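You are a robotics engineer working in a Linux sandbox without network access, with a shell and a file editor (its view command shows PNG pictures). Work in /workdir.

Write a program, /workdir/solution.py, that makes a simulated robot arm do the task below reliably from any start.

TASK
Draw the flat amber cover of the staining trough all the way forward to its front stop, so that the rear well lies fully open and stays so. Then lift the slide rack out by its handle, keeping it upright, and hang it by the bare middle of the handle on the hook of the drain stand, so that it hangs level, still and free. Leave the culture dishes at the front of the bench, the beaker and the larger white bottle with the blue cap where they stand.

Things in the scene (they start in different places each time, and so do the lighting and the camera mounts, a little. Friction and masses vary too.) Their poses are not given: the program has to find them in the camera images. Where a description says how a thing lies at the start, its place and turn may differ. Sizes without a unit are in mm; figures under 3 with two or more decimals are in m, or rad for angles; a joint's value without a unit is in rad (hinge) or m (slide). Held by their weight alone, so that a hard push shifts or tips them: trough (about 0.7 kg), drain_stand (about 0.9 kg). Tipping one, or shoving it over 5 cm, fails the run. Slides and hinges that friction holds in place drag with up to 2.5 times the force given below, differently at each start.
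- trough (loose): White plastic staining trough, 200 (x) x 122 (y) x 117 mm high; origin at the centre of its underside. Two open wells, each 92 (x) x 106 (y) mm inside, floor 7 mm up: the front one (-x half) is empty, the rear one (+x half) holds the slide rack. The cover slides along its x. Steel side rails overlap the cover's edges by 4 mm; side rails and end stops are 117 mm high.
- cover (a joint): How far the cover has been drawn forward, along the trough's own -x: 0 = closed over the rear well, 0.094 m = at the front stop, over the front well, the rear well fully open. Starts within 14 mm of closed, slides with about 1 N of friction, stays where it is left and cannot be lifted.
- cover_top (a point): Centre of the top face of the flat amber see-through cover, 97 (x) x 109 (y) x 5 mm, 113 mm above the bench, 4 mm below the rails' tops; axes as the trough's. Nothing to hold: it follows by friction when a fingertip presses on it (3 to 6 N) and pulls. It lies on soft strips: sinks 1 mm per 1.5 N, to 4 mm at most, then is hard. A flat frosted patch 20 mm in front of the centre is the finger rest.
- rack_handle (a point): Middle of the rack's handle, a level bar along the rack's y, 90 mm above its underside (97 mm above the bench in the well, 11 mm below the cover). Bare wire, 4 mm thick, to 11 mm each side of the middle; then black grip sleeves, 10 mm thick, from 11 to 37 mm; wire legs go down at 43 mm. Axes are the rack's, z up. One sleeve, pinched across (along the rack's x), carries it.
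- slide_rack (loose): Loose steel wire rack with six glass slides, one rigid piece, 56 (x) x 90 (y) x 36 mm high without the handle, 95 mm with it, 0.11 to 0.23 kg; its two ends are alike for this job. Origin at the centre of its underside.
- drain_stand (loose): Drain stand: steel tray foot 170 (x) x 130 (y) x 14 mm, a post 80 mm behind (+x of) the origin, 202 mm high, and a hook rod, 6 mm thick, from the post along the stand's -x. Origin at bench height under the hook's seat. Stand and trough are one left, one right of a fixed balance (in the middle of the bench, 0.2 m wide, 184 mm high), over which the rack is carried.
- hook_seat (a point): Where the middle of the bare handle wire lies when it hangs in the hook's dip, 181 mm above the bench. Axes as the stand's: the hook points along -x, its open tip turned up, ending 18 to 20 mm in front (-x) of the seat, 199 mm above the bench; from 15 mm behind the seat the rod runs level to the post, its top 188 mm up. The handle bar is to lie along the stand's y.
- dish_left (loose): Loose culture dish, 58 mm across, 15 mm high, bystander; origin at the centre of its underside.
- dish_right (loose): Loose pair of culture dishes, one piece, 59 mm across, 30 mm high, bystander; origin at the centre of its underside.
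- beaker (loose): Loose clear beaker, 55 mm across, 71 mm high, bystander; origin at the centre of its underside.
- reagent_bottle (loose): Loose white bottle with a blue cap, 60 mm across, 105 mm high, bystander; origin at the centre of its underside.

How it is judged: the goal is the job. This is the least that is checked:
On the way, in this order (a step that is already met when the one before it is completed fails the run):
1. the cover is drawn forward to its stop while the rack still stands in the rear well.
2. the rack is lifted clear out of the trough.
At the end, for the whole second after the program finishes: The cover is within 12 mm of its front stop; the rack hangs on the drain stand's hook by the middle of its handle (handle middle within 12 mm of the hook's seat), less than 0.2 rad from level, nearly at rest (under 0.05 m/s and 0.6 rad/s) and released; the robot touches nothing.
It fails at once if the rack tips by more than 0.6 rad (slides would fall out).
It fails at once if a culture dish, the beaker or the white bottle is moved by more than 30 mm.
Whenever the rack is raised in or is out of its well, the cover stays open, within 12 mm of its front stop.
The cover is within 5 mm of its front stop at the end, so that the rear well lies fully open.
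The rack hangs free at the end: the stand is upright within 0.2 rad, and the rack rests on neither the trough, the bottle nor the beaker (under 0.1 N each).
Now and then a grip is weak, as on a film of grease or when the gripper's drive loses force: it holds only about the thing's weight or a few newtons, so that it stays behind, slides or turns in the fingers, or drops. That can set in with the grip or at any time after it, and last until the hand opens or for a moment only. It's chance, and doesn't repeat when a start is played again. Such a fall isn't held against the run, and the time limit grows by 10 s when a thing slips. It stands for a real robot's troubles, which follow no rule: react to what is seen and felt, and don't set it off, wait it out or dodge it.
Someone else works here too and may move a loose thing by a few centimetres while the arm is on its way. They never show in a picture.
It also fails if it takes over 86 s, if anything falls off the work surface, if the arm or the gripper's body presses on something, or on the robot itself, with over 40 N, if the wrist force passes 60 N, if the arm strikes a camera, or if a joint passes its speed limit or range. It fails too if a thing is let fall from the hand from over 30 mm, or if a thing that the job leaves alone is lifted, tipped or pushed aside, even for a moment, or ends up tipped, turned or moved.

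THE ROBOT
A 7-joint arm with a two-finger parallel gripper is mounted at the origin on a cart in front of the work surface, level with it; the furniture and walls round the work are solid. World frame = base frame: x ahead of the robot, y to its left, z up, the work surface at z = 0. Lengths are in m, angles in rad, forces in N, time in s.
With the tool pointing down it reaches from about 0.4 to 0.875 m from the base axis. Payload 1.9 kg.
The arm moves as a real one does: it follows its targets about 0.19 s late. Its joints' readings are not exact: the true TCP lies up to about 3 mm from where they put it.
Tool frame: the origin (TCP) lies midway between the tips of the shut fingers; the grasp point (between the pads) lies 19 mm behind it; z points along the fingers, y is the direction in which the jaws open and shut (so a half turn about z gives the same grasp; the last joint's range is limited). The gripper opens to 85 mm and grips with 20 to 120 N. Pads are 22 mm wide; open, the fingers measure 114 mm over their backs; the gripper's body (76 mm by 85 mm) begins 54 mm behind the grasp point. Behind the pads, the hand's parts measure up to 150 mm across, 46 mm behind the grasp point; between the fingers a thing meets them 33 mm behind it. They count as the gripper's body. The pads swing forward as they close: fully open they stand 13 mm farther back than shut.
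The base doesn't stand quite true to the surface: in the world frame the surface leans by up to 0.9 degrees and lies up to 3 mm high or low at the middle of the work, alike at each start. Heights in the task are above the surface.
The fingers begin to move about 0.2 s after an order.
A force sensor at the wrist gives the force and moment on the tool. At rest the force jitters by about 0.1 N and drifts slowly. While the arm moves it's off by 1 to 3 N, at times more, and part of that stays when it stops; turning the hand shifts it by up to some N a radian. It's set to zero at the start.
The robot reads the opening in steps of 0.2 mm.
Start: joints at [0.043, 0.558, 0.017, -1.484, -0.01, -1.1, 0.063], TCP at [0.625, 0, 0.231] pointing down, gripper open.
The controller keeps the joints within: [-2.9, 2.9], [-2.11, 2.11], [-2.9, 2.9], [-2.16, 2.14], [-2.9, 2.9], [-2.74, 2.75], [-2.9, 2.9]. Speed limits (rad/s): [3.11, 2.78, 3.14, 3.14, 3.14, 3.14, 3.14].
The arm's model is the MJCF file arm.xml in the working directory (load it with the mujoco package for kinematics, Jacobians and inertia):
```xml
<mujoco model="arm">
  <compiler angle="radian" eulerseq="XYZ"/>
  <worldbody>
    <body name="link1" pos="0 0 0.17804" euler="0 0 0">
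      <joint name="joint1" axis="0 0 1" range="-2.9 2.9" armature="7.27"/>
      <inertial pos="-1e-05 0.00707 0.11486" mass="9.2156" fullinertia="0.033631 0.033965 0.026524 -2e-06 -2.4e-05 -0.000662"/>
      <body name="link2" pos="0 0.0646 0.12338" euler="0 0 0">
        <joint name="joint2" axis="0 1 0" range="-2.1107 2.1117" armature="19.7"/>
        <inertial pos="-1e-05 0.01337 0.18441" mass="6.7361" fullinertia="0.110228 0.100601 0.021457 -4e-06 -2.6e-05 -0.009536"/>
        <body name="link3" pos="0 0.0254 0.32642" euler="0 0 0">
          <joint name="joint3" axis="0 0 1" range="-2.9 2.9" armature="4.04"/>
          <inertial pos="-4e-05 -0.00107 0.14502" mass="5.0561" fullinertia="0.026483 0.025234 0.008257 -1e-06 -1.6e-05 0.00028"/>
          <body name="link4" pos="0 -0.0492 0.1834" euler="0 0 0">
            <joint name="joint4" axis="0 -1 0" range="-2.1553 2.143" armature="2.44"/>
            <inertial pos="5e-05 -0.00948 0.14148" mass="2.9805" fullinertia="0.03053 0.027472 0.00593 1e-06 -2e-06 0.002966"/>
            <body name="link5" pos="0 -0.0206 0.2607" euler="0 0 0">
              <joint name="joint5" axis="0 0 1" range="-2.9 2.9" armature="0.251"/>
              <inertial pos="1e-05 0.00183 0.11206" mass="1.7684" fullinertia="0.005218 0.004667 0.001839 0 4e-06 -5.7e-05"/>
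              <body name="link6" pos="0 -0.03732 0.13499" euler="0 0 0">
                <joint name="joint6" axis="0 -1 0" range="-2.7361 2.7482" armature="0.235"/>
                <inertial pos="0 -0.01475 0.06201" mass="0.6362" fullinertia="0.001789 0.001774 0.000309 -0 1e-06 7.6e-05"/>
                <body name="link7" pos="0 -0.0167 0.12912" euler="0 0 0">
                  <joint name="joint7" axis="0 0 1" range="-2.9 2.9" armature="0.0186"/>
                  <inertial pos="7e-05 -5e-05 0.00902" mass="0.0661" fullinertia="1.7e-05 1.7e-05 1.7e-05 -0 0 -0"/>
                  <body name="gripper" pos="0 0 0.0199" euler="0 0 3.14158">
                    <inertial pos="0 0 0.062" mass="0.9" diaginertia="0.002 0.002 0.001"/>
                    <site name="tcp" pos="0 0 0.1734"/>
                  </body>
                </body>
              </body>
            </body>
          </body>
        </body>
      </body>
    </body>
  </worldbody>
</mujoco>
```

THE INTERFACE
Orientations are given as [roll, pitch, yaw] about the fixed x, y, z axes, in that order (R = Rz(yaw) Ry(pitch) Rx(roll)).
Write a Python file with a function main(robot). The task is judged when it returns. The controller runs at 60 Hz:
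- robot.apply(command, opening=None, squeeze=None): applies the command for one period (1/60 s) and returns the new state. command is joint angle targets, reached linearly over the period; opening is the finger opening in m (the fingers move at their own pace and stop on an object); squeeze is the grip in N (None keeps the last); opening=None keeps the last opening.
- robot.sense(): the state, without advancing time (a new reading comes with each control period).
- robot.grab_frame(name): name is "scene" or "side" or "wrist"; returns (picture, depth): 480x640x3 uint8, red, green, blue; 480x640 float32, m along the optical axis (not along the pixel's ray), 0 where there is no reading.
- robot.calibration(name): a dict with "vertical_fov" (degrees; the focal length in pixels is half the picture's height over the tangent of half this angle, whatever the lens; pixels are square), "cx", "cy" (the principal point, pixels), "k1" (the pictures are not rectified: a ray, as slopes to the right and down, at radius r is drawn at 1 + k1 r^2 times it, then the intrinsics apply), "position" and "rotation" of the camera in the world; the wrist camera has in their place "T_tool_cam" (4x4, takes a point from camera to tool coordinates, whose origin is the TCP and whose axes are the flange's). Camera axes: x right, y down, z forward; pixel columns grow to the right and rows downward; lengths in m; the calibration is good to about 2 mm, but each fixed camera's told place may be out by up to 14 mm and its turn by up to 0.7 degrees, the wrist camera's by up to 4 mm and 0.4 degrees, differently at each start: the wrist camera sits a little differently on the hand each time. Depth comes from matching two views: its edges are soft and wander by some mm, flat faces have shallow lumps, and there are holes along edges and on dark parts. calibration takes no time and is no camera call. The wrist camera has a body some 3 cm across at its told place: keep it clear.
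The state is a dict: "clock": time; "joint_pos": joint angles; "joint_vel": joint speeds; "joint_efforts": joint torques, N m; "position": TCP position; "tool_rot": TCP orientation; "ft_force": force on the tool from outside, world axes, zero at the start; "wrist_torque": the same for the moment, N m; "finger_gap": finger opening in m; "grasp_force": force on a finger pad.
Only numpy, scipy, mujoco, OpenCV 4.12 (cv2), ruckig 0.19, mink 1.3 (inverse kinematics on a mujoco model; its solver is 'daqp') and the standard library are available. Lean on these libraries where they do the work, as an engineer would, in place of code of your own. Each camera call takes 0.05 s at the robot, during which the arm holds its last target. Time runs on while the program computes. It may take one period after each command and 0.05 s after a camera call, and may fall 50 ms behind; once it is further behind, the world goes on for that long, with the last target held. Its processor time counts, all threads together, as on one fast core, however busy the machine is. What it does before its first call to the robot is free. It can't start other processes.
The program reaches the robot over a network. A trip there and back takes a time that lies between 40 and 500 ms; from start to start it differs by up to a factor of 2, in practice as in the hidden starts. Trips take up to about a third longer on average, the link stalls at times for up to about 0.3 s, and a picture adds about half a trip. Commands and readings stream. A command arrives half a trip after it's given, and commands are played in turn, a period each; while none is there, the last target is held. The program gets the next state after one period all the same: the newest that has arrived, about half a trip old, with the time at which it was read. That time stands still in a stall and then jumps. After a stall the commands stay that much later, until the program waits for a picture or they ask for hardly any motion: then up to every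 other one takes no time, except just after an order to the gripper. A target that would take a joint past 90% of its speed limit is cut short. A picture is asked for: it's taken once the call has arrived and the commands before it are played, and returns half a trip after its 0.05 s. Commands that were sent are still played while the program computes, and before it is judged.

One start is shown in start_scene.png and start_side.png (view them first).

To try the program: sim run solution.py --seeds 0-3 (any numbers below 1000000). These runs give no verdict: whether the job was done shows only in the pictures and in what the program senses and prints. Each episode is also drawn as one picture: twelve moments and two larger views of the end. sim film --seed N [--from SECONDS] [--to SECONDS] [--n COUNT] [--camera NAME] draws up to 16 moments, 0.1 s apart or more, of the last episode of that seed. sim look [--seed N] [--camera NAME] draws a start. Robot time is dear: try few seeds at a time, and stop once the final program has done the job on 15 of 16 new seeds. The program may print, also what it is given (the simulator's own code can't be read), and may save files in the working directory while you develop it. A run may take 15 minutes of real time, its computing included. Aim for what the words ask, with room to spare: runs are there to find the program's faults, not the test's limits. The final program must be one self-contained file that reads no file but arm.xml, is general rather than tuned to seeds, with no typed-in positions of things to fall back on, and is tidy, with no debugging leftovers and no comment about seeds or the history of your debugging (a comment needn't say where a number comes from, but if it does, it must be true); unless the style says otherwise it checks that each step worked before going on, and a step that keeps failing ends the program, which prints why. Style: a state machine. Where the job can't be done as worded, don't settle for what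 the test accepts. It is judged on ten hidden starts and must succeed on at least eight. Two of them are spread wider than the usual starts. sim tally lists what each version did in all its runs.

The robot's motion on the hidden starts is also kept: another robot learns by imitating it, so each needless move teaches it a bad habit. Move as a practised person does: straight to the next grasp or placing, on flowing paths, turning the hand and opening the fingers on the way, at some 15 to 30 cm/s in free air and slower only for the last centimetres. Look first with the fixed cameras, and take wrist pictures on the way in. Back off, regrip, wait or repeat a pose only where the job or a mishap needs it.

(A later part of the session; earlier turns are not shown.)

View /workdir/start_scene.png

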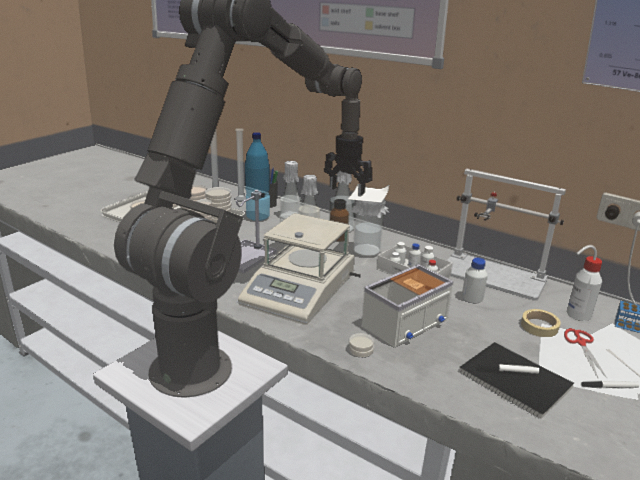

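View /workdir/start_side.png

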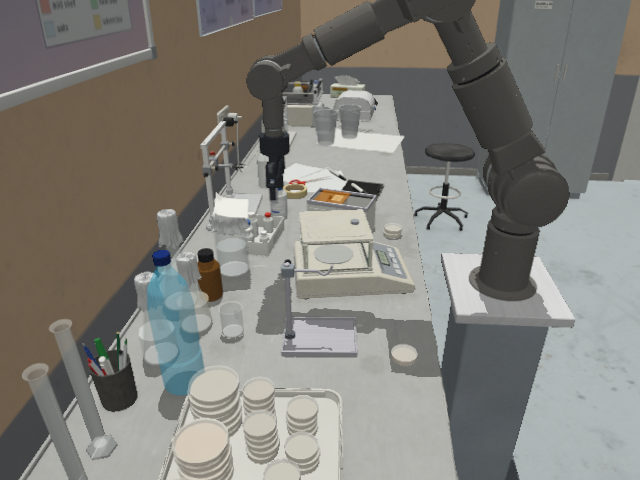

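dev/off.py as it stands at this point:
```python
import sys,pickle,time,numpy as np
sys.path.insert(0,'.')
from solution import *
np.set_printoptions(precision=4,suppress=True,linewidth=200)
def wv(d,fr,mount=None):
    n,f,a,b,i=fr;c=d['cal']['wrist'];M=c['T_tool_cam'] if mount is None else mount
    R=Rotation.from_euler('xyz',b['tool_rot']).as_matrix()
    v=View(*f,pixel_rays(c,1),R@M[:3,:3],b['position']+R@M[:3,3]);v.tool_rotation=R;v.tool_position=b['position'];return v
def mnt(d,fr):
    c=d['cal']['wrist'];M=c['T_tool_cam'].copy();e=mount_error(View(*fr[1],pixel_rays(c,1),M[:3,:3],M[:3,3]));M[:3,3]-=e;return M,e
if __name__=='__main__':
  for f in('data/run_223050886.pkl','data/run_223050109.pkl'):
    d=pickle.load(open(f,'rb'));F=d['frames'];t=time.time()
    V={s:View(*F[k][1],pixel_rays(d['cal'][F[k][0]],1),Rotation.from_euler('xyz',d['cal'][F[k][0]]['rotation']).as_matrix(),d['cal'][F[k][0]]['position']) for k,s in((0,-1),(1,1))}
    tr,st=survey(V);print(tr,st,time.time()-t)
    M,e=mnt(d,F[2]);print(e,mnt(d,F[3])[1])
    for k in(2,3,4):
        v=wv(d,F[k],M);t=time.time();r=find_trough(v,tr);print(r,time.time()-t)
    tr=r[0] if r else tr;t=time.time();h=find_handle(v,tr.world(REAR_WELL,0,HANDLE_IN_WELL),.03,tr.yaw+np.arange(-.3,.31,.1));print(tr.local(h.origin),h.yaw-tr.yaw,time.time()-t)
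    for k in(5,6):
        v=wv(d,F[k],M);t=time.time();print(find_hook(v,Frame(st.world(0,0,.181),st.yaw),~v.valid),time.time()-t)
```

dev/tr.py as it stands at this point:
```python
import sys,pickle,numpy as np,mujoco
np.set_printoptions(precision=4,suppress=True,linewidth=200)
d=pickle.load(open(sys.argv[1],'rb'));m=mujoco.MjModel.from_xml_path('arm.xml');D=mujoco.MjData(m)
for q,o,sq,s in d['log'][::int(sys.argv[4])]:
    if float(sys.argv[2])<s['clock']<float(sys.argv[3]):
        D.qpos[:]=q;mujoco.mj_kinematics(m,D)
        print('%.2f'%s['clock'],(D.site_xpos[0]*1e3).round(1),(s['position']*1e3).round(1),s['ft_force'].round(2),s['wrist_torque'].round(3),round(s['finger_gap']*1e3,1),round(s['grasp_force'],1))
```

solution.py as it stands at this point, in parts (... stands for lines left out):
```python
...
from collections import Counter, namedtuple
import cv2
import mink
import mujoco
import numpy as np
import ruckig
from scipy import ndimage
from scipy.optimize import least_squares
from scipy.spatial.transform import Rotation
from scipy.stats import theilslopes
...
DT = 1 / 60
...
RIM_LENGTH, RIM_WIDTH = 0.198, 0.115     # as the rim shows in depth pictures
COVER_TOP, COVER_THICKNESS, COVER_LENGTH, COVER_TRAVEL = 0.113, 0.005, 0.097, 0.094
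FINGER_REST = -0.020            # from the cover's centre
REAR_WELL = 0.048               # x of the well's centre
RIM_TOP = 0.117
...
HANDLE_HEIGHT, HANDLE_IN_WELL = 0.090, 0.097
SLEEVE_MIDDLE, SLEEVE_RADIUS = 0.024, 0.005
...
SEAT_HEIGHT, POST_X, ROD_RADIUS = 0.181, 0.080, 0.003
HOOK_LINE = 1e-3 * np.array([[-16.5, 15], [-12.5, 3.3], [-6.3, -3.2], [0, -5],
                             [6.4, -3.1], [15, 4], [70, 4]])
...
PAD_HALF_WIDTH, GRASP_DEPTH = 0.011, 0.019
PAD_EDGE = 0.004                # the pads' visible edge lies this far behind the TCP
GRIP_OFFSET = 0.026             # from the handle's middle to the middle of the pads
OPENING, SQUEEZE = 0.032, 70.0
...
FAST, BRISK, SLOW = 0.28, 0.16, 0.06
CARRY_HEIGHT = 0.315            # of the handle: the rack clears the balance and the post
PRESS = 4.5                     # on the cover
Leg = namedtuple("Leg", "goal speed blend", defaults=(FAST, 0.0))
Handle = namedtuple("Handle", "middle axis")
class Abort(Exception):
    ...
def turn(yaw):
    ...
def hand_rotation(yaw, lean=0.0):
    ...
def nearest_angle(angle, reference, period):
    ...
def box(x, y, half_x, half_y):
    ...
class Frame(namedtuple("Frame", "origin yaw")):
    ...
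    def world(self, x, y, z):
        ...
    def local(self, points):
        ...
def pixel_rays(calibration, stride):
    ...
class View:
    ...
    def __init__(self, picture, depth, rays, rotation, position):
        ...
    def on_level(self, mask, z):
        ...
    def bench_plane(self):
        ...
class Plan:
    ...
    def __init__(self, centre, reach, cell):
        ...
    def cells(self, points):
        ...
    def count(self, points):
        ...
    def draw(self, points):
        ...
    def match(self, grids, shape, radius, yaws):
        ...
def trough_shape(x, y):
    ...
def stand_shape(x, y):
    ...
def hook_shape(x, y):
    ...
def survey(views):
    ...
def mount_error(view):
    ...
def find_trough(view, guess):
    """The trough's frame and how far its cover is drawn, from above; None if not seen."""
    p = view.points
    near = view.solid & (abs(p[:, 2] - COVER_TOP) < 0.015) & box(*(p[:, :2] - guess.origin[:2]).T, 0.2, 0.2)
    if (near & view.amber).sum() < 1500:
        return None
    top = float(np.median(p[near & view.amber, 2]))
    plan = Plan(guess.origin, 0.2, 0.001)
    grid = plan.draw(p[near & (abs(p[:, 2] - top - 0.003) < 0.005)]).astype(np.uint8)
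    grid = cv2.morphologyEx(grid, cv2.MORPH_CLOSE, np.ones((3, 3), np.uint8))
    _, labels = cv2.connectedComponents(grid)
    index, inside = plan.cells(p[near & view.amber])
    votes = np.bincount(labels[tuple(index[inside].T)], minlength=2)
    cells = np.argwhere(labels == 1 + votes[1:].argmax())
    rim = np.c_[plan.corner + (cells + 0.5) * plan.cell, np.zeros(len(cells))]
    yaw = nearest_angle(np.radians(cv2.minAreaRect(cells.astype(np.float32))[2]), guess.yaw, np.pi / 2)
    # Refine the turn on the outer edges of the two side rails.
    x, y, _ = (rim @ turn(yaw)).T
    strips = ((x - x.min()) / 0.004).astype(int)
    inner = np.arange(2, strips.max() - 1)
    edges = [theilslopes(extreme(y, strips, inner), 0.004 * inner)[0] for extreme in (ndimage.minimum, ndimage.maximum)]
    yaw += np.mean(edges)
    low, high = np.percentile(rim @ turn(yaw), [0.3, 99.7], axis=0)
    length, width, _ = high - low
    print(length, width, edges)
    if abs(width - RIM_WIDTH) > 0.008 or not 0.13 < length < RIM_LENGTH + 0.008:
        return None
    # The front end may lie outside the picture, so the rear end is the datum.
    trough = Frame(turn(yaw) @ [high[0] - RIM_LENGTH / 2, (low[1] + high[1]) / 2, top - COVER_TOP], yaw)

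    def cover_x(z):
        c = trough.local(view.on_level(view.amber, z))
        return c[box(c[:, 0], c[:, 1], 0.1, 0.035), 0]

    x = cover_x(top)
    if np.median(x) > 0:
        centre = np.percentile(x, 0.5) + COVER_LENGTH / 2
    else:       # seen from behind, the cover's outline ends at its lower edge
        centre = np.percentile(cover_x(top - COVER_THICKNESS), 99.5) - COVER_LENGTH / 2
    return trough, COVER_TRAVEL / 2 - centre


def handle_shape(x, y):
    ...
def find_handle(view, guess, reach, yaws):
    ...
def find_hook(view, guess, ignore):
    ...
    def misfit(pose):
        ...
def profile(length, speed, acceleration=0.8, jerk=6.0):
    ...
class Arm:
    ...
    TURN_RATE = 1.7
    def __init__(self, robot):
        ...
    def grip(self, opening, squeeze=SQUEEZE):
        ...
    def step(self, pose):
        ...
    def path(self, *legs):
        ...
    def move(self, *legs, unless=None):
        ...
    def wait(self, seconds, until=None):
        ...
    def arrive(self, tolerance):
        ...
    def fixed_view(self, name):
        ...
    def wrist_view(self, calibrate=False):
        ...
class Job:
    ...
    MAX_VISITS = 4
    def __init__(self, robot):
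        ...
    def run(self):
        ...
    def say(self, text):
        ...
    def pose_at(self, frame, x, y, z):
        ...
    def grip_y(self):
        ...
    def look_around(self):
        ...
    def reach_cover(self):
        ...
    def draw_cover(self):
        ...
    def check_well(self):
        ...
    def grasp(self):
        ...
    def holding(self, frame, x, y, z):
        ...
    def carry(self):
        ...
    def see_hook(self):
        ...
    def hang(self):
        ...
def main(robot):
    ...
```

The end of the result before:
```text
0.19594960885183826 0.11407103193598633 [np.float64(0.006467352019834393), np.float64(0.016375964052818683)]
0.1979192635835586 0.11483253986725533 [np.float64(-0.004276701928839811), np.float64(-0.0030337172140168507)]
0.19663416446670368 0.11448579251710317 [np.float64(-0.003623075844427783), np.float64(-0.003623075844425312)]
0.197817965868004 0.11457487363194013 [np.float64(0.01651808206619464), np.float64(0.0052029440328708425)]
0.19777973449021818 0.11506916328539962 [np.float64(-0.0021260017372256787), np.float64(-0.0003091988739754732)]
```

```bash
cd /workdir; OMP_NUM_THREADS=1 python dev/off.py | head -10
```

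```text
0.798618
Frame(origin=array([ 0.5075, -0.3225,  0.    ]), yaw=np.float64(0.30000000000000115)) Frame(origin=array([0.5175, 0.3225, 0.    ]), yaw=np.float64(-0.059999999999999165)) 0.5057854652404785
[-0.0006 -0.0023 -0.0004] [-0.0007 -0.0023 -0.0003]
0.19594960885183826 0.11407103193598633 [np.float64(0.006467352019834393), np.float64(0.016375964052818683)]
(Frame(origin=array([ 0.503 , -0.3246, -0.0033]), yaw=np.float64(0.2691927816601357)), np.float64(0.01086768199286084)) 0.02667403221130371
0.1979192635835586 0.11483253986725533 [np.float64(-0.004276701928839811), np.float64(-0.0030337172140168507)]
(Frame(origin=array([ 0.5036, -0.3241, -0.0034]), yaw=np.float64(0.27032294705070786)), np.float64(0.011600938688437888)) 0.026259183883666992
0.2126275031525448 0.1269738852007556 [np.float64(0.5567888604699874), np.float64(-0.0007914351796066223)]
None 0.025128602981567383
[ 0.0223 -0.0045  0.0935] -0.05068279230226469 0.026259899139404297
```

```bash
cd /workdir; python - <<'E'
s=open('solution.py').read()
a=s.index("    edges = [theilslopes");b=s.index("    low, high = np.percentile(rim")
s=s[:a]+'''    slopes, weights = [], []
    for side in (-1, 1):
        edge = ndimage.maximum(side * y, strips, inner)
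        unhidden = edge > edge.max() - 0.006
        if unhidden.sum() > 5:
            slopes.append(side * theilslopes(edge[unhidden], 0.004 * inner[unhidden])[0])
            weights.append(unhidden.sum() ** 3)
    if not slopes:
        return None
    yaw += np.average(slopes, weights=weights)
'''+s[b:]
s=s.replace("    print(length, width, edges)\n","")
open('solution.py','w').write(s)
E
OMP_NUM_THREADS=1 python dev/off.py | grep '^(F'; cat > dev/go.sh <<'E'
cat solution.py dev/rec.py > dev/x.py; sim run dev/x.py --seeds $1
E
sh dev/go.sh 0-2
```

```text
(Frame(origin=array([ 0.503 , -0.3247, -0.0033]), yaw=np.float64(0.2701593125878311)), np.float64(0.010883911991409811)) 0.023991823196411133
(Frame(origin=array([ 0.5036, -0.3241, -0.0034]), yaw=np.float64(0.2702414107166284)), np.float64(0.011602634405551135)) 0.023320436477661133
(Frame(origin=array([ 0.4885, -0.3328, -0.0037]), yaw=np.float64(0.2668753952881442)), np.float64(0.09539655409875064)) 0.029442548751831055
(Frame(origin=array([ 0.4955,  0.3311, -0.0002]), yaw=np.float64(-0.24508683187583957)), np.float64(-0.000575679016151999)) 0.02316904067993164
(Frame(origin=array([ 0.4965,  0.3301, -0.0003]), yaw=np.float64(-0.249694515107077)), np.float64(0.0005163596780700802)) 0.026924610137939453
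(Frame(origin=array([ 0.4956,  0.329 , -0.    ]), yaw=np.float64(-0.23396550995785736)), np.float64(0.09446600056851134)) 0.03136253356933594
seed 0: ran (18.81 s, 0.26 s of it while the program computed)
  peaks (forces smoothed over 0.04 s; joint_speed as a share of its limit): {'wrist_N': 20.44, 'joint_speed': 0.27}
  printed:
      0.0 s  look_around
    0.7837535
    Frame(origin=array([0.4725, 0.2625, 0.    ]), yaw=np.float64(-0.2999999999999994)) Frame(origin=array([ 0.4825, -0.3025,  0.    ]), yaw=np.float64(0.120000000000001))
      0.0 s  reach_cover
    (Frame(origin=array([ 0.4794741 ,  0.25585273, -0.00101788]), yaw=np.float64(-0.2845509060810558)), np.float64(0.007150486673142692)) [ 0.07960931  0.02056437 -0.14121875]
      2.1 s  draw_cover
    [0.  0.  0.  0.  0.  1.5 2.3 2.4 3.4 5.1 7.8 8.8 6.3 5.8 5.3 5.  4.8 4.7
     4.7 4.5] 0.0015129736961284656
      4.8 s  check_well
    (Frame(origin=array([0.47911778, 0.2561254 , 0.00077237]), yaw=np.float64(-0.28016225726586197)), np.float64(0.0952207905350341))
    [0.05527509 0.00158328 0.09650651] 0.031114429019784673
      6.1 s  grasp
    0.007527 68.24217081069946
      7.5 s  carry
    0.74038464
    Frame(origin=array([ 0.48779819, -0.30087196,  0.17751384]), yaw=np.float64(0.1586285110074801))
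    0.8755981
    Frame(origin=array([ 0.48871603, -0.29649904,  0.17742954]), yaw=np.float64(0.1429632803960262))
     12.5 s  hang
    [ 0.00207178 -0.0264715  -0.01458816] 2.911737522315976
     17.4 s  done: the cover is open and the rack hangs on the hook
    data/run_223491369.pkl
seed 1: stopped at 6.45 s: the program stopped with an error, or used up its computing time (6.45 s, 0.21 s of it while the program computed)
  peaks (forces smoothed over 0.04 s; joint_speed as a share of its limit): {'wrist_N': 5.94, 'joint_speed': 0.21}
  printed:
    /workdir/dev/x.py:306: RuntimeWarning: Mean of empty slice.
      ends = [q[box(q[:, 0], q[:, 1] - side * SLEEVE_MIDDLE, 0.009, 0.017)].mean(axis=0) for side in (-1, 1)]
    numpy/_core/_methods.py:136: RuntimeWarning: invalid value encountered in divide
      ret = um.true_divide(
    Traceback (most recent call last):
      File "/workdir/dev/x.py", line 631, in main
        try:_main(r)
            ~~~~~^^^
      File "/workdir/dev/x.py", line 617, in main
        Job(robot).run()
        ~~~~~~~~~~~~~~^^
      File "/workdir/dev/x.py", line 464, in run
        state = state()
      File "/workdir/dev/x.py", line 569, in grasp
        arm.move(Leg(self.pose_at(self.handle, 0, self.grip_y, 0.035), BRISK, 0.02),
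        ~~~~~~~~^^^^^^^^^^^^^^^^^^^^^^^^^^^^^^^^^^^^^^^^^^^^^^^^^^^^^^^^^^^^^^^^^^^^
      File "/workdir/dev/x.py", line 404, in move
        for pose in self.path(*legs):
                    ~~~~~~~~~^^^^^^^
      File "/workdir/dev/x.py", line 394, in path
        covered = profile(length, speed)
      File "/workdir/dev/x.py", line 346, in profile
        ruckig.Ruckig(1).calculate(request, trajectory)
        ~~~~~~~~~~~~~~~~~~~~~~~~~~^^^^^^^^^^^^^^^^^^^^^
    ruckig.RuckigError: 
    [ruckig] target position -nan of DoF 0 should be a valid number.
      0.0 s  look_around
    0.798618
    Frame(origin=array([ 0.5075, -0.3225,  0.    ]), yaw=np.float64(0.30000000000000115)) Frame(origin=array([0.5175, 0.3225, 0.    ]), yaw=np.float64(-0.059999999999999165))
      0.0 s  reach_cover
    (Frame(origin=array([ 0.50668768, -0.32477365, -0.00462124]), yaw=np.float64(0.2700820395590132)), np.float64(0.01200480518945353)) [ 0.07902811  0.02440497 -0.14199891]
      2.3 s  draw_cover
    [0.  0.  0.  0.  0.  1.1 2.1 1.9 2.5 4.  5.1 5.4 5.4 5.3 5.1 5.  4.9 4.8
     4.8 4.7] 0.0006689040101878341
      5.1 s  check_well
    (Frame(origin=array([ 0.5043963 , -0.32514748, -0.0037858 ]), yaw=np.float64(0.2750880359924602)), np.float64(0.09530896467298397))
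    [nan nan nan] nan
      6.4 s  grasp
    data/run_223454686.pkl
seed 2: ran (17.42 s, 0.3 s of it while the program computed)
  peaks (forces smoothed over 0.04 s; joint_speed as a share of its limit): {'wrist_N': 9.08, 'joint_speed': 0.21}
  printed:
      0.0 s  look_around
    0.53503555
    Frame(origin=array([0.5125, 0.3425, 0.    ]), yaw=np.float64(-0.23999999999999932)) Frame(origin=array([ 0.4125, -0.5375,  0.    ]), yaw=np.float64(-0.17999999999999927))
      0.0 s  reach_cover
    (Frame(origin=array([ 4.97989077e-01,  3.32319365e-01, -3.66637588e-04]), yaw=np.float64(-0.24079026213656146)), np.float64(-0.0012104020276613031)) [ 0.08025765  0.02122082 -0.14252097]
      2.4 s  draw_cover
    [0.  0.  0.  0.  0.  2.  2.7 2.5 3.3 5.  6.2 7.9 6.1 5.8 5.4 5.1 4.9 4.8
     4.6] 0.001402137101627887
      5.0 s  check_well
    (Frame(origin=array([0.49759693, 0.33065217, 0.00055856]), yaw=np.float64(-0.24345129257027337)), np.float64(0.08637137834445094))
      6.3 s  the cover is 8 mm short of its stop
      6.3 s  draw_cover
    [0.  0.  0.  0.  0.  0.  0.7 1.1 2.1 3.5 4.4 4.7 4.8 4.9] 8.924419830786063e-05
      8.5 s  check_well
    (Frame(origin=array([4.92726565e-01, 3.30347182e-01, 6.06755614e-05]), yaw=np.float64(-0.21876720689373136)), np.float64(0.09527322886984116))
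    [ 0.05193753 -0.00044626  0.09746637] -0.008578975230302238
      9.8 s  grasp
    0.007527 68.17758679389954
     11.2 s  carry
    0.004962779
    None
     16.1 s  giving up: no hook
    data/run_223477607.pkl
seed 0 drawn, picture: /workdir/pics/film_11_0.png
seed 1 drawn, picture: /workdir/pics/film_11_1.png
seed 2 drawn, picture: /workdir/pics/film_11_2.png
3 run
```

View /workdir/pics/film_11_0.png

```bash
cd /workdir; cat > dev/sh.py <<'E'
import sys,pickle,cv2,numpy as np
r=[]
for arg in sys.argv[1:]:
    f,ks=arg.split(':');d=pickle.load(open('data/run_%s.pkl'%f,'rb'))
    for k in ks.split(','):
        dd=k.endswith('d');n,(rgb,dep),a,b,i=d['frames'][int(k.rstrip('d'))]
        h=cv2.applyColorMap(np.clip((dep-.08)/.25*255,0,255).astype(np.uint8),cv2.COLORMAP_TURBO);h[dep==0]=0
        r.append(h if dd else rgb[...,::-1])
while len(r)%3:r.append(r[0]*0)
cv2.imwrite('pics/a.png',np.vstack([np.hstack(r[i:i+3]) for i in range(0,len(r),3)]))
E
python dev/sh.py 223491369:3,4,5,6,4d,5d,9 223454686:3,3d; python dev/tr.py data/run_223491369.pkl 2 18 6
```

View /workdir/pics/a.png

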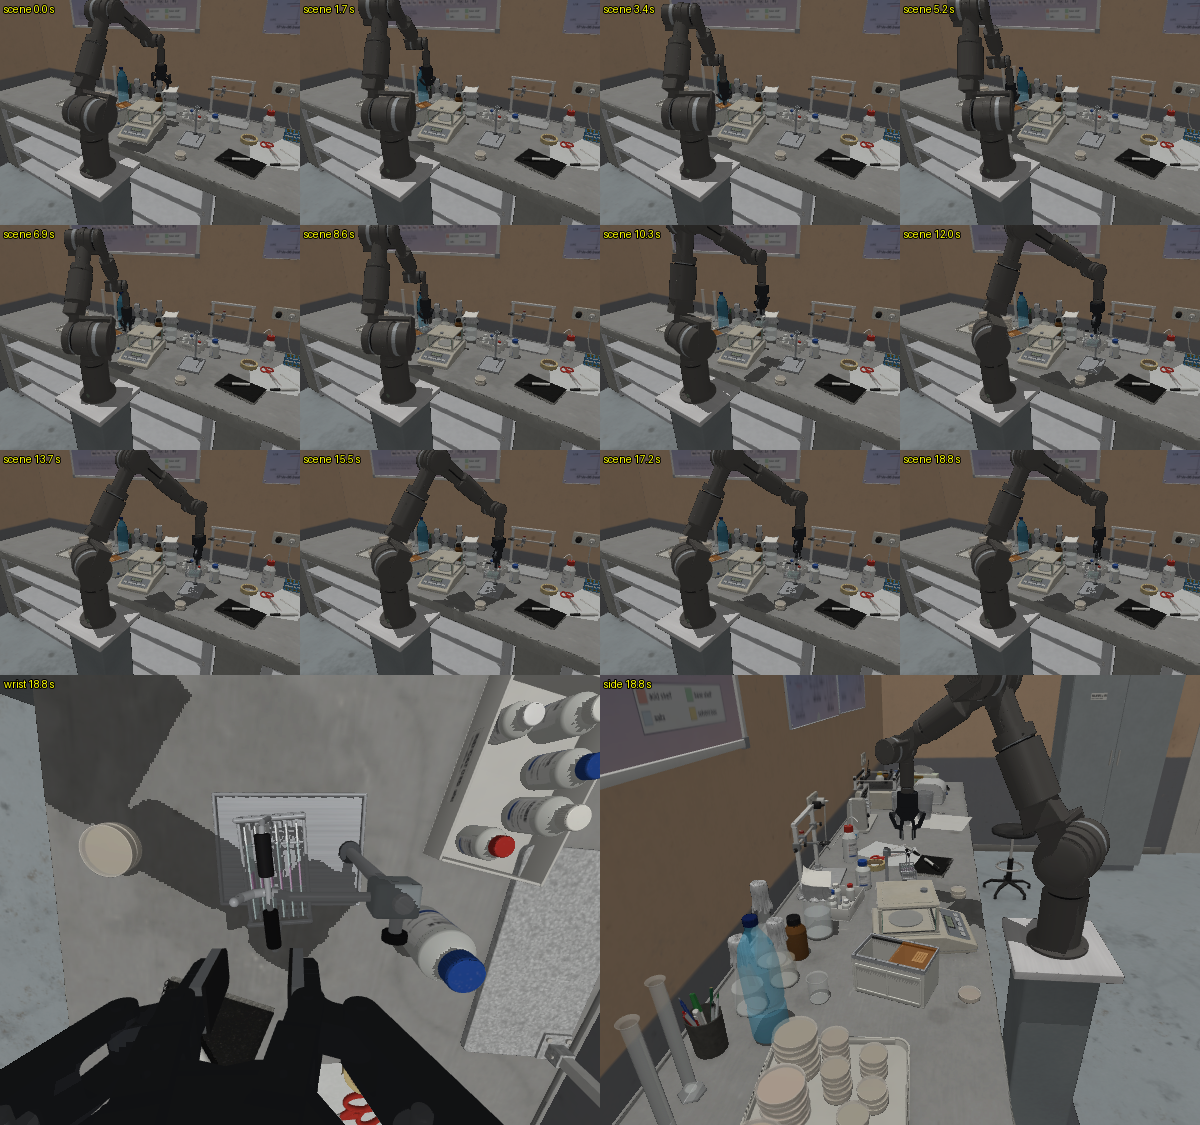

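```text
2.12 [527.9 245.4 183. ] [528.5 245.4 184.9] [-2.53 -0.8  -0.54] [-0.037  0.077  0.017] 0.0 0.0
2.23 [528.1 245.2 180.6] [528.5 245.3 184.3] [-2.49 -0.69 -0.29] [-0.032  0.074  0.017] 0.0 0.0
2.33 [528.6 244.5 171.4] [528.4 245.4 183.6] [-2.3  -0.5   0.03] [-0.031  0.082  0.018] 0.0 0.0
2.42 [529.6 243.4 156.5] [528.7 245.5 180.7] [-2.27 -0.77 -0.04] [-0.03   0.082  0.021] 0.0 0.0
2.52 [530.6 242.2 140.5] [529.  245.6 172.3] [-3.02 -1.23  0.49] [-0.033  0.077  0.017] 0.0 0.0
2.62 [531.5 241.1 126.3] [529.  245.7 158.6] [-1.93 -1.26  0.09] [-0.036  0.08   0.023] 0.0 0.0
2.73 [532.  240.6 118.5] [529.1 245.3 142.9] [-1.57 -0.14 -1.56] [-0.031  0.069  0.022] 0.0 0.0
2.83 [532.1 240.5 117. ] [529.3 244.3 128.9] [-2.44 -0.38 -0.26] [-0.029  0.078  0.018] 0.0 0.0
2.92 [531.8 240.5 116.9] [530.  242.5 120.3] [-1.28 -1.02 -0.83] [-0.031  0.064  0.017] 0.0 0.0
3.02 [529.6 241.2 116.5] [531.  241.5 117.6] [-2.07 -1.21 -0.04] [-0.034  0.058  0.018] 0.0 0.0
3.12 [525.  242.5 115.5] [531.2 241.2 117. ] [-1.68 -0.56 -0.37] [-0.02   0.051  0.018] 0.0 0.0
3.23 [518.6 244.4 114.2] [529.7 240.4 115.5] [-1.88 -1.49  0.31] [-0.036  0.066  0.017] 0.0 0.0
3.33 [511.9 246.4 112.8] [526.1 239.1 113. ] [-0.31 -1.78  0.59] [-0.031 -0.15   0.014] 0.0 0.6
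3.42 [505.1 248.3 111.4] [520.8 240.3 112. ] [-0.58 -1.97  2.41] [-0.178 -0.312  0.016] 0.0 1.2
3.52 [498.4 250.3 110. ] [514.2 243.5 112. ] [ 0.21 -1.64  1.73] [-0.183 -0.297  0.006] 0.0 1.2
3.62 [491.7 252.3 109. ] [507.3 246.6 111.5] [-0.39 -3.12  1.94] [-0.361 -0.34   0.007] 0.0 1.6
3.73 [485.  254.2 109. ] [500.2 249.  110.4] [-0.97 -3.41  4.65] [-0.472 -0.288  0.01 ] 0.0 2.4
3.83 [478.3 256.2 109.1] [493.2 251.2 109.5] [ 0.4  -4.    6.09] [-0.542 -0.277  0.008] 0.0 3.1
3.92 [471.5 258.2 109.5] [486.6 253.2 109.4] [-1.03 -4.12  8.64] [-0.683 -0.215  0.012] 0.0 4.6
4.03 [464.8 260.1 109.9] [479.9 255.2 109.5] [-0.74 -2.9   6.83] [-0.545 -0.273  0.008] 0.0 3.4
4.12 [458.1 262.1 110.1] [473.2 257.2 109.7] [-0.05 -4.2   5.41] [-0.442 -0.31   0.01 ] 0.0 2.9
4.22 [451.4 264.1 110.3] [466.5 259.2 110. ] [ 0.27 -3.62  5.54] [-0.39  -0.328  0.007] 0.0 2.7
4.33 [444.7 266.  110.4] [459.8 261.2 110.3] [-0.67 -2.51  4.77] [-0.33  -0.323  0.012] 0.0 2.5
4.42 [437.9 268.  110.4] [453.1 263.2 110.4] [-0.56 -2.19  4.43] [-0.266 -0.365  0.001] 0.0 2.4
4.53 [431.6 269.9 110.5] [446.4 265.3 110.5] [ 0.48 -1.33  4.49] [-0.197 -0.367  0.009] 0.0 2.4
4.62 [427.3 271.1 110.5] [439.7 267.3 110.6] [ 0.59 -1.82  4.52] [-0.099 -0.395  0.012] 0.0 2.3
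4.72 [425.3 271.7 110.5] [433.6 269.1 110.7] [ 0.36 -0.77  4.49] [ 0.01  -0.403  0.009] 0.0 2.3
4.83 [425.2 271.7 110.5] [429.2 270.4 110.8] [ 0.35 -0.12  3.75] [ 0.136 -0.422  0.008] 0.0 2.2
4.92 [425.2 271.7 112.1] [426.9 270.9 110.8] [ 0.57 -1.11  4.28] [-0.057 -0.441  0.012] 0.0 2.2
5.03 [425.2 271.7 119.6] [426.  270.8 110.8] [ 0.32 -0.83  3.75] [ 0.009 -0.45   0.022] 0.0 2.2
5.12 [425.7 271.5 130.5] [426.  270.8 112.2] [-1.25 -0.56  1.03] [ 0.07  -0.259  0.013] 0.0 1.0
5.22 [430.3 268.7 139.3] [423.  268.5 117.1] [-1.26 -1.78 -0.31] [-0.024  0.072  0.018] 0.0 0.0
5.33 [441.7 262.1 143.2] [421.5 267.3 126. ] [-3.06 -1.24 -1.55] [-0.049  0.125  0.018] 2.5 0.0
5.42 [459.6 251.6 146.2] [427.7 268.3 136.4] [-3.15 -0.31 -0.08] [-0.005  0.112  0.016] 17.0 0.0
5.53 [480.4 239.5 149.7] [439.5 264.1 143.1] [-3.05 -0.85  1.15] [-0.005  0.115  0.02 ] 31.3 0.0
5.62 [499.2 228.6 152.8] [457.  254.7 148.8] [-3.06 -0.41  0.08] [-0.019  0.08   0.019] 32.0 0.0
5.72 [511.7 221.3 154.9] [476.2 243.  152.3] [-0.99 -2.12  1.14] [-0.035  0.067  0.021] 32.0 0.0
5.83 [517.4 217.9 155.8] [494.  232.1 154.8] [-1.31 -2.1   0.36] [-0.047  0.042  0.019] 32.0 0.0
5.92 [518.2 217.4 156. ] [507.3 224.1 156.4] [-0.9  -1.37  1.35] [-0.062  0.034  0.018] 32.0 0.0
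6.03 [518.2 217.4 156. ] [514.5 219.6 156.5] [-1.82 -0.65  0.4 ] [-0.04   0.048  0.018] 32.0 0.0
6.24 [518.6 217.4 155. ] [517.8 218.  156.4] [-2.28 -0.78 -0.33] [-0.033  0.074  0.021] 32.0 0.0
6.34 [520.6 217.3 149.1] [518.1 218.  156.4] [-2.13 -0.77 -0.21] [-0.023  0.072  0.017] 32.0 0.0
6.44 [523.6 217.3 137.7] [518.1 217.5 155.1] [-2.44 -0.69 -0.05] [-0.023  0.075  0.021] 32.0 0.0
6.54 [525.8 217.2 122.5] [520.  217.2 149.9] [-3.09 -1.74  0.46] [-0.033  0.086  0.017] 32.0 0.0
6.64 [526.3 217.2 109.3] [524.2 217.7 139.8] [-1.94 -1.3   0.49] [-0.031  0.09   0.017] 32.0 0.0
6.74 [526.3 217.2  97.3] [528.7 219.  126.8] [-2.37 -1.3   0.28] [-0.038  0.091  0.018] 32.0 0.0
6.84 [526.3 217.2  85.9] [529.7 219.4 113. ] [-1.41 -1.36  0.51] [-0.029  0.064  0.02 ] 32.0 0.0
6.94 [526.3 217.2  79.3] [528.  218.7  99.9] [-2.31 -0.85  0.29] [-0.028  0.084  0.018] 32.0 0.0
7.04 [526.3 217.2  78.3] [526.9 218.4  88.8] [-2.23 -1.49 -0.01] [-0.044  0.076  0.02 ] 32.0 0.0
7.14 [526.3 217.2  78.3] [526.1 218.1  81.5] [-2.45 -0.45  0.48] [-0.02   0.086  0.019] 32.0 0.0
7.24 [526.3 217.2  78.3] [525.9 218.1  79. ] [-1.87 -0.57 -0.65] [-0.027  0.063  0.015] 32.0 0.0
7.34 [526.3 217.2  78.3] [526.2 218.2  78.8] [-1.8  -1.04 -0.31] [-0.036  0.064  0.015] 29.5 0.0
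7.44 [526.3 217.2  78.3] [526.2 218.2  78.7] [-2.08 -0.89 -0.38] [-0.038  0.067  0.02 ] 14.9 0.0
7.54 [526.3 217.2  78.3] [526.1 218.2  78.7] [-1.83 -1.07  2.49] [-0.097  0.047  0.004] 7.5 68.2
7.64 [526.1 217.2  79.3] [526.1 218.2  78.7] [-1.8  -1.22  2.51] [-0.096  0.053  0.008] 7.5 68.2
7.74 [524.8 217.3  85.4] [526.1 218.2  78.7] [-1.85 -1.25  2.53] [-0.093  0.052  0.015] 7.5 68.2
7.84 [522.9 217.5  95. ] [526.1 218.2  78.6] [-1.72 -0.9   0.81] [-0.036  0.067  0.031] 8.9 25.6
7.94 [520.9 217.6 104.8] [524.4 217.3  81.1] [-2.48 -0.47 -2.01] [-0.023  0.074  0.017] 8.9 24.7
8.04 [519.  217.8 114.6] [522.7 216.4  90. ] [-2.05 -0.11 -2.85] [0.062 0.026 0.007] 8.9 23.5
8.14 [518.1 217.9 124.5] [521.3 215.8 101.4] [-2.6  -0.51 -1.98] [ 0.176 -0.017 -0.006] 7.3 68.2
8.24 [518.1 217.9 138.1] [518.8 215.5 112. ] [-1.42  0.46 -1.57] [ 0.28  -0.081 -0.008] 7.3 68.2
8.34 [518.1 217.9 158.2] [514.9 214.7 121.3] [-2.91 -0.67 -1.83] [ 0.249  0.034 -0.012] 7.3 68.2
8.44 [518.1 217.9 180.2] [514.2 214.7 134.5] [-2.78 -1.08 -2.57] [0.05  0.03  0.008] 7.3 68.2
8.54 [518.1 217.9 202.2] [514.7 214.7 152.8] [-2.   -0.48 -2.85] [0.024 0.056 0.006] 7.3 68.2
8.64 [518.1 217.9 224.2] [515.1 214.7 173.9] [-2.04 -1.9  -2.72] [ 0.214  0.009 -0.01 ] 7.3 68.2
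8.74 [517.9 216.9 246.2] [515.5 214.6 195.8] [-0.9  -1.33 -1.68] [-0.173  0.092  0.016] 7.3 68.7
8.84 [516.7 210.3 267.8] [515.5 214.3 217.7] [-2.85 -0.56 -2.83] [-0.042  0.085  0.021] 7.3 68.7
8.94 [514.  195.9 284.9] [514.9 213.8 239.5] [-3.54 -1.63 -2.27] [-0.04   0.074  0.023] 7.3 68.7
9.04 [509.9 173.7 294.3] [513.1 210.  260.2] [-2.74 -0.52 -0.58] [0.048 0.071 0.021] 7.3 68.7
9.14 [505.  146.7 296.6] [510.9 198.3 277.5] [-2.25 -0.64 -1.4 ] [-0.005  0.154  0.015] 7.3 68.7
9.24 [499.9 119.2 296.6] [512.  180.2 292. ] [-1.25  0.42 -1.18] [0.059 0.006 0.017] 7.3 68.7
9.34 [494.9  91.6 296.6] [509.  155.  298.1] [-1.13 -0.33 -1.63] [-0.035  0.058  0.015] 7.3 68.7
9.44 [489.8  64.1 296.6] [502.5 127.1 299.6] [-2.45 -0.15 -0.09] [-0.048  0.084  0.014] 7.3 68.7
9.54 [484.7  36.6 296.5] [497.4  99.3 300. ] [-1.7  -1.   -3.61] [-0.058  0.087  0.017] 7.3 68.7
9.64 [479.7   9.  296.5] [492.5  71.6 300.1] [-0.06 -2.94 -1.  ] [-0.073  0.085  0.023] 7.3 68.7
9.74 [474.6 -18.5 296.4] [487.5  43.9 300.1] [-2.07 -1.29 -2.06] [-0.057  0.084  0.017] 7.3 68.7
9.84 [469.5 -46.  296.4] [482.5  16.3 300.1] [-2.42 -0.52 -1.04] [-0.06   0.082  0.013] 7.3 68.7
9.94 [464.5 -73.6 296.4] [477.5 -11.3 300.1] [-2.8  -0.34 -3.05] [-0.114  0.058  0.014] 7.3 68.7
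10.04 [ 459.4 -101.1  296.3] [472.5 -38.5 299.9] [-2.12  0.2  -2.61] [-0.062  0.089  0.009] 7.3 68.7
10.14 [ 454.4 -128.7  296.3] [467.4 -66.1 299.9] [-1.79 -0.1  -3.61] [-0.072  0.082  0.011] 7.3 68.7
10.24 [ 449.3 -156.2  296.3] [462.3 -93.7 299.9] [-4.37  0.57 -1.31] [-0.057  0.067  0.013] 7.3 68.7
10.34 [ 444.2 -183.7  296.2] [ 455.9 -121.1  299.9] [-2.48 -2.12 -2.99] [-0.085  0.064  0.015] 7.3 68.7
10.44 [ 439.2 -211.3  296.2] [ 448.  -148.   299.2] [-4.24  0.78 -2.3 ] [-0.038  0.213  0.022] 7.3 68.7
10.54 [ 434.1 -238.8  296.1] [ 442.9 -175.4  298.9] [-0.79 -2.16 -1.04] [-0.064  0.093  0.02 ] 7.3 68.7
10.64 [ 429.  -266.4  296.1] [ 438.3 -202.9  298.9] [-1.39 -3.86 -1.78] [-0.078  0.082  0.025] 7.3 68.7
10.74 [ 424.1 -293.3  296.1] [ 433.1 -230.4  298.8] [-1.5  -2.75 -1.26] [-0.067  0.081  0.015] 7.3 68.7
10.84 [ 420.1 -315.2  296. ] [ 428.  -257.8  298.9] [-2.83 -2.76 -3.36] [-0.081  0.079  0.014] 7.3 68.7
10.94 [ 417.5 -329.4  296. ] [ 423.  -284.1  298.8] [-1.74 -2.91 -2.49] [-0.123  0.077  0.016] 7.3 68.7
11.04 [ 416.3 -335.8  296. ] [ 418.6 -306.3  298.4] [-1.76 -3.13 -1.39] [-0.165  0.089  0.023] 7.3 68.7
11.14 [ 416.1 -336.7  296. ] [ 415.3 -321.9  298.1] [-3.68 -2.4  -1.64] [-0.162  0.097  0.018] 7.3 68.7
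11.36 [ 416.1 -336.7  295.9] [ 413.6 -336.   297.6] [-3.39 -2.63 -1.81] [-0.182  0.161  0.017] 7.3 68.7
11.46 [ 416.6 -336.7  292.7] [ 414.7 -336.2  297. ] [-2.08 -1.82 -2.32] [-0.091  0.074  0.014] 7.3 68.7
11.56 [ 418.3 -336.6  282.1] [ 415.3 -336.1  296.2] [-2.63 -1.57 -1.76] [-0.081  0.077  0.015] 7.3 68.7
11.66 [ 421.  -336.5  264.7] [ 416.9 -336.9  294. ] [-2.8  -1.71 -0.83] [-0.026  0.148  0.023] 7.3 68.7
11.76 [ 424.  -336.4  244.9] [ 421.6 -339.9  286.6] [-1.69 -2.89  0.04] [-0.137  0.033  0.013] 7.3 68.8
11.86 [ 427.1 -336.2  225.2] [ 422.4 -340.1  270. ] [-3.75 -2.58 -1.23] [-0.07   0.101  0.017] 7.3 68.8
11.96 [ 430.  -336.1  206.8] [ 424.2 -341.2  251.1] [-1.17 -2.27 -2.4 ] [-0.096  0.079  0.025] 7.3 68.8
12.06 [ 431.9 -336.1  194.5] [ 426.7 -341.5  231.7] [-2.38 -0.76 -2.89] [-0.089  0.075  0.022] 7.3 68.8
12.16 [ 432.6 -336.   189.9] [ 429.2 -341.2  213.6] [-2.03 -1.52 -3.42] [-0.09   0.075  0.019] 7.3 68.8
12.26 [ 432.7 -336.   189.5] [ 430.8 -340.4  200. ] [-2.57 -0.49 -2.69] [-0.105  0.075  0.017] 7.3 68.7
12.36 [ 432.7 -336.   189.5] [ 431.6 -338.6  192.9] [-2.07 -0.98 -2.78] [-0.085  0.082  0.015] 7.3 68.7
12.57 [ 432.8 -336.   189.5] [ 433.  -336.4  190.6] [-2.12 -1.34 -1.91] [-0.092  0.067  0.018] 7.3 68.7
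12.68 [ 435.9 -335.3  189.4] [ 433.2 -336.   190.3] [-2.29 -1.68 -2.03] [-0.096  0.075  0.021] 7.3 68.7
12.78 [ 445.4 -333.1  189.1] [ 433.4 -335.5  190.2] [-2.34 -1.55 -1.93] [-0.103  0.077  0.019] 7.3 68.8
12.88 [ 457.  -330.4  188.7] [ 434.6 -333.4  188.2] [-2.94 -2.03 -1.5 ] [-0.144  0.096  0.027] 7.3 68.8
12.97 [ 468.7 -327.7  188.3] [ 441.8 -330.7  186.7] [-2.26 -2.28 -1.49] [-0.091  0.143  0.02 ] 7.3 68.7
13.07 [ 480.3 -325.   187.9] [ 454.1 -329.1  187. ] [-1.56 -1.6  -1.66] [-0.122  0.088  0.015] 7.3 68.7
13.18 [ 489.5 -322.9  187.2] [ 466.2 -327.1  187. ] [-2.42 -1.53 -1.28] [-0.096  0.079  0.018] 7.3 68.7
13.28 [ 492.3 -322.3  183.4] [ 477.8 -324.7  186.9] [-2.7  -1.29 -2.93] [-0.111  0.054  0.019] 7.3 68.7
13.38 [ 492.4 -322.2  177.4] [ 487.  -322.7  185.9] [-1.87 -0.91 -2.03] [-0.077  0.025  0.015] 7.3 68.7
13.47 [ 492.4 -322.2  171.4] [ 490.5 -321.   182.7] [-2.62 -1.29 -1.27] [-0.087  0.028  0.021] 7.3 68.7
13.57 [ 492.4 -322.2  165.5] [ 492.5 -321.1  178.5] [-2.29 -1.84 -2.31] [-0.104  0.074  0.023] 7.3 68.7
13.68 [ 492.4 -322.2  161.7] [ 495.6 -322.7  174.4] [-2.17 -1.58 -1.66] [-0.098  0.083  0.025] 7.3 68.7
13.78 [ 492.4 -322.2  161.4] [ 496.9 -323.4  169.4] [-2.01 -2.13 -1.23] [-0.11   0.041  0.021] 7.3 68.7
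13.88 [ 492.4 -322.2  161.4] [ 495.  -322.3  164.4] [-4.41 -1.    3.16] [0.092 0.335 0.046] 7.3 69.3
13.97 [ 492.4 -322.2  161.4] [ 494.4 -322.3  163.3] [-4.68 -0.36 11.32] [0.439 0.441 0.056] 7.3 70.0
14.07 [ 492.4 -322.2  161.4] [ 494.4 -322.3  163.2] [-4.74  0.   11.86] [0.514 0.508 0.068] 7.3 70.1
14.18 [ 492.4 -322.2  161.4] [ 494.5 -322.4  163.1] [-4.98  0.15 12.21] [0.533 0.535 0.068] 7.3 70.1
14.28 [ 492.4 -322.2  161.4] [ 494.5 -322.4  163.1] [-4.96  0.06 12.37] [0.549 0.541 0.073] 7.3 70.2
14.38 [ 492.4 -322.2  161.4] [ 494.5 -322.4  163.1] [-5.03  0.1  12.46] [0.55  0.549 0.069] 7.3 70.2
14.47 [ 492.4 -322.2  161.4] [ 494.5 -322.4  163.1] [-4.98  0.06 12.42] [0.551 0.543 0.072] 7.3 70.2
14.57 [ 492.4 -322.2  161.4] [ 494.5 -322.4  163.1] [-4.97  0.07 12.48] [0.548 0.545 0.071] 7.3 70.2
14.68 [ 492.4 -322.2  160.9] [ 494.5 -322.4  163.1] [-5.01  0.07 12.35] [0.544 0.546 0.073] 7.3 70.2
14.78 [ 492.4 -322.2  160.4] [ 494.5 -322.4  163.1] [-5.06  0.14 12.82] [0.577 0.572 0.073] 7.3 70.2
14.88 [ 492.4 -322.2  159.9] [ 494.5 -322.4  163. ] [-5.35  0.16 13.5 ] [0.619 0.619 0.083] 7.3 70.3
14.97 [ 492.4 -322.2  159.6] [ 494.5 -322.4  162.9] [-5.69  0.48 14.54] [0.672 0.675 0.086] 7.3 70.4
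15.07 [ 492.4 -322.2  159.6] [ 494.6 -322.4  162.6] [-6.14  0.37 18.06] [0.743 0.765 0.095] 7.3 70.8
15.18 [ 492.4 -322.2  159.6] [ 494.6 -322.5  162.3] [-6.61  0.4  20.17] [0.813 0.839 0.116] 7.3 71.0
15.28 [ 492.4 -322.2  159.6] [ 494.7 -322.5  162.2] [-3.98 -2.28  4.53] [-0.082  0.33   0.047] 9.8 3.5
15.38 [ 492.4 -322.2  159.6] [ 494.6 -322.4  160.9] [-2.29 -2.09  0.15] [-0.065  0.088  0.018] 24.5 0.0
15.47 [ 492.4 -322.2  161.2] [ 493.9 -322.   160. ] [-2.62 -1.84 -0.26] [-0.064  0.099  0.025] 32.0 0.0
15.57 [ 492.4 -322.2  169.2] [ 493.6 -321.8  159.8] [-2.61 -1.96  0.02] [-0.065  0.085  0.024] 32.0 0.0
15.68 [ 492.4 -322.2  183.6] [ 493.4 -321.8  159.8] [-1.06 -2.15 -0.17] [-0.076  0.021  0.016] 32.0 0.0
15.78 [ 492.4 -322.2  199.5] [ 488.4 -319.8  162.7] [-2.84 -0.87 -1.6 ] [-0.036  0.133  0.025] 32.0 0.0
15.88 [ 492.4 -322.2  212.7] [ 488.1 -320.   175.9] [-1.83 -1.51 -1.03] [-0.043  0.085  0.022] 32.0 0.0
15.97 [ 492.4 -322.2  218.8] [ 490.3 -321.4  193.7] [-2.11 -1.19 -0.28] [-0.055  0.066  0.017] 32.0 0.0
16.07 [ 492.4 -322.2  219.6] [ 491.2 -322.1  207.8] [-1.69 -1.93  0.83] [-0.06   0.068  0.023] 32.0 0.0
```

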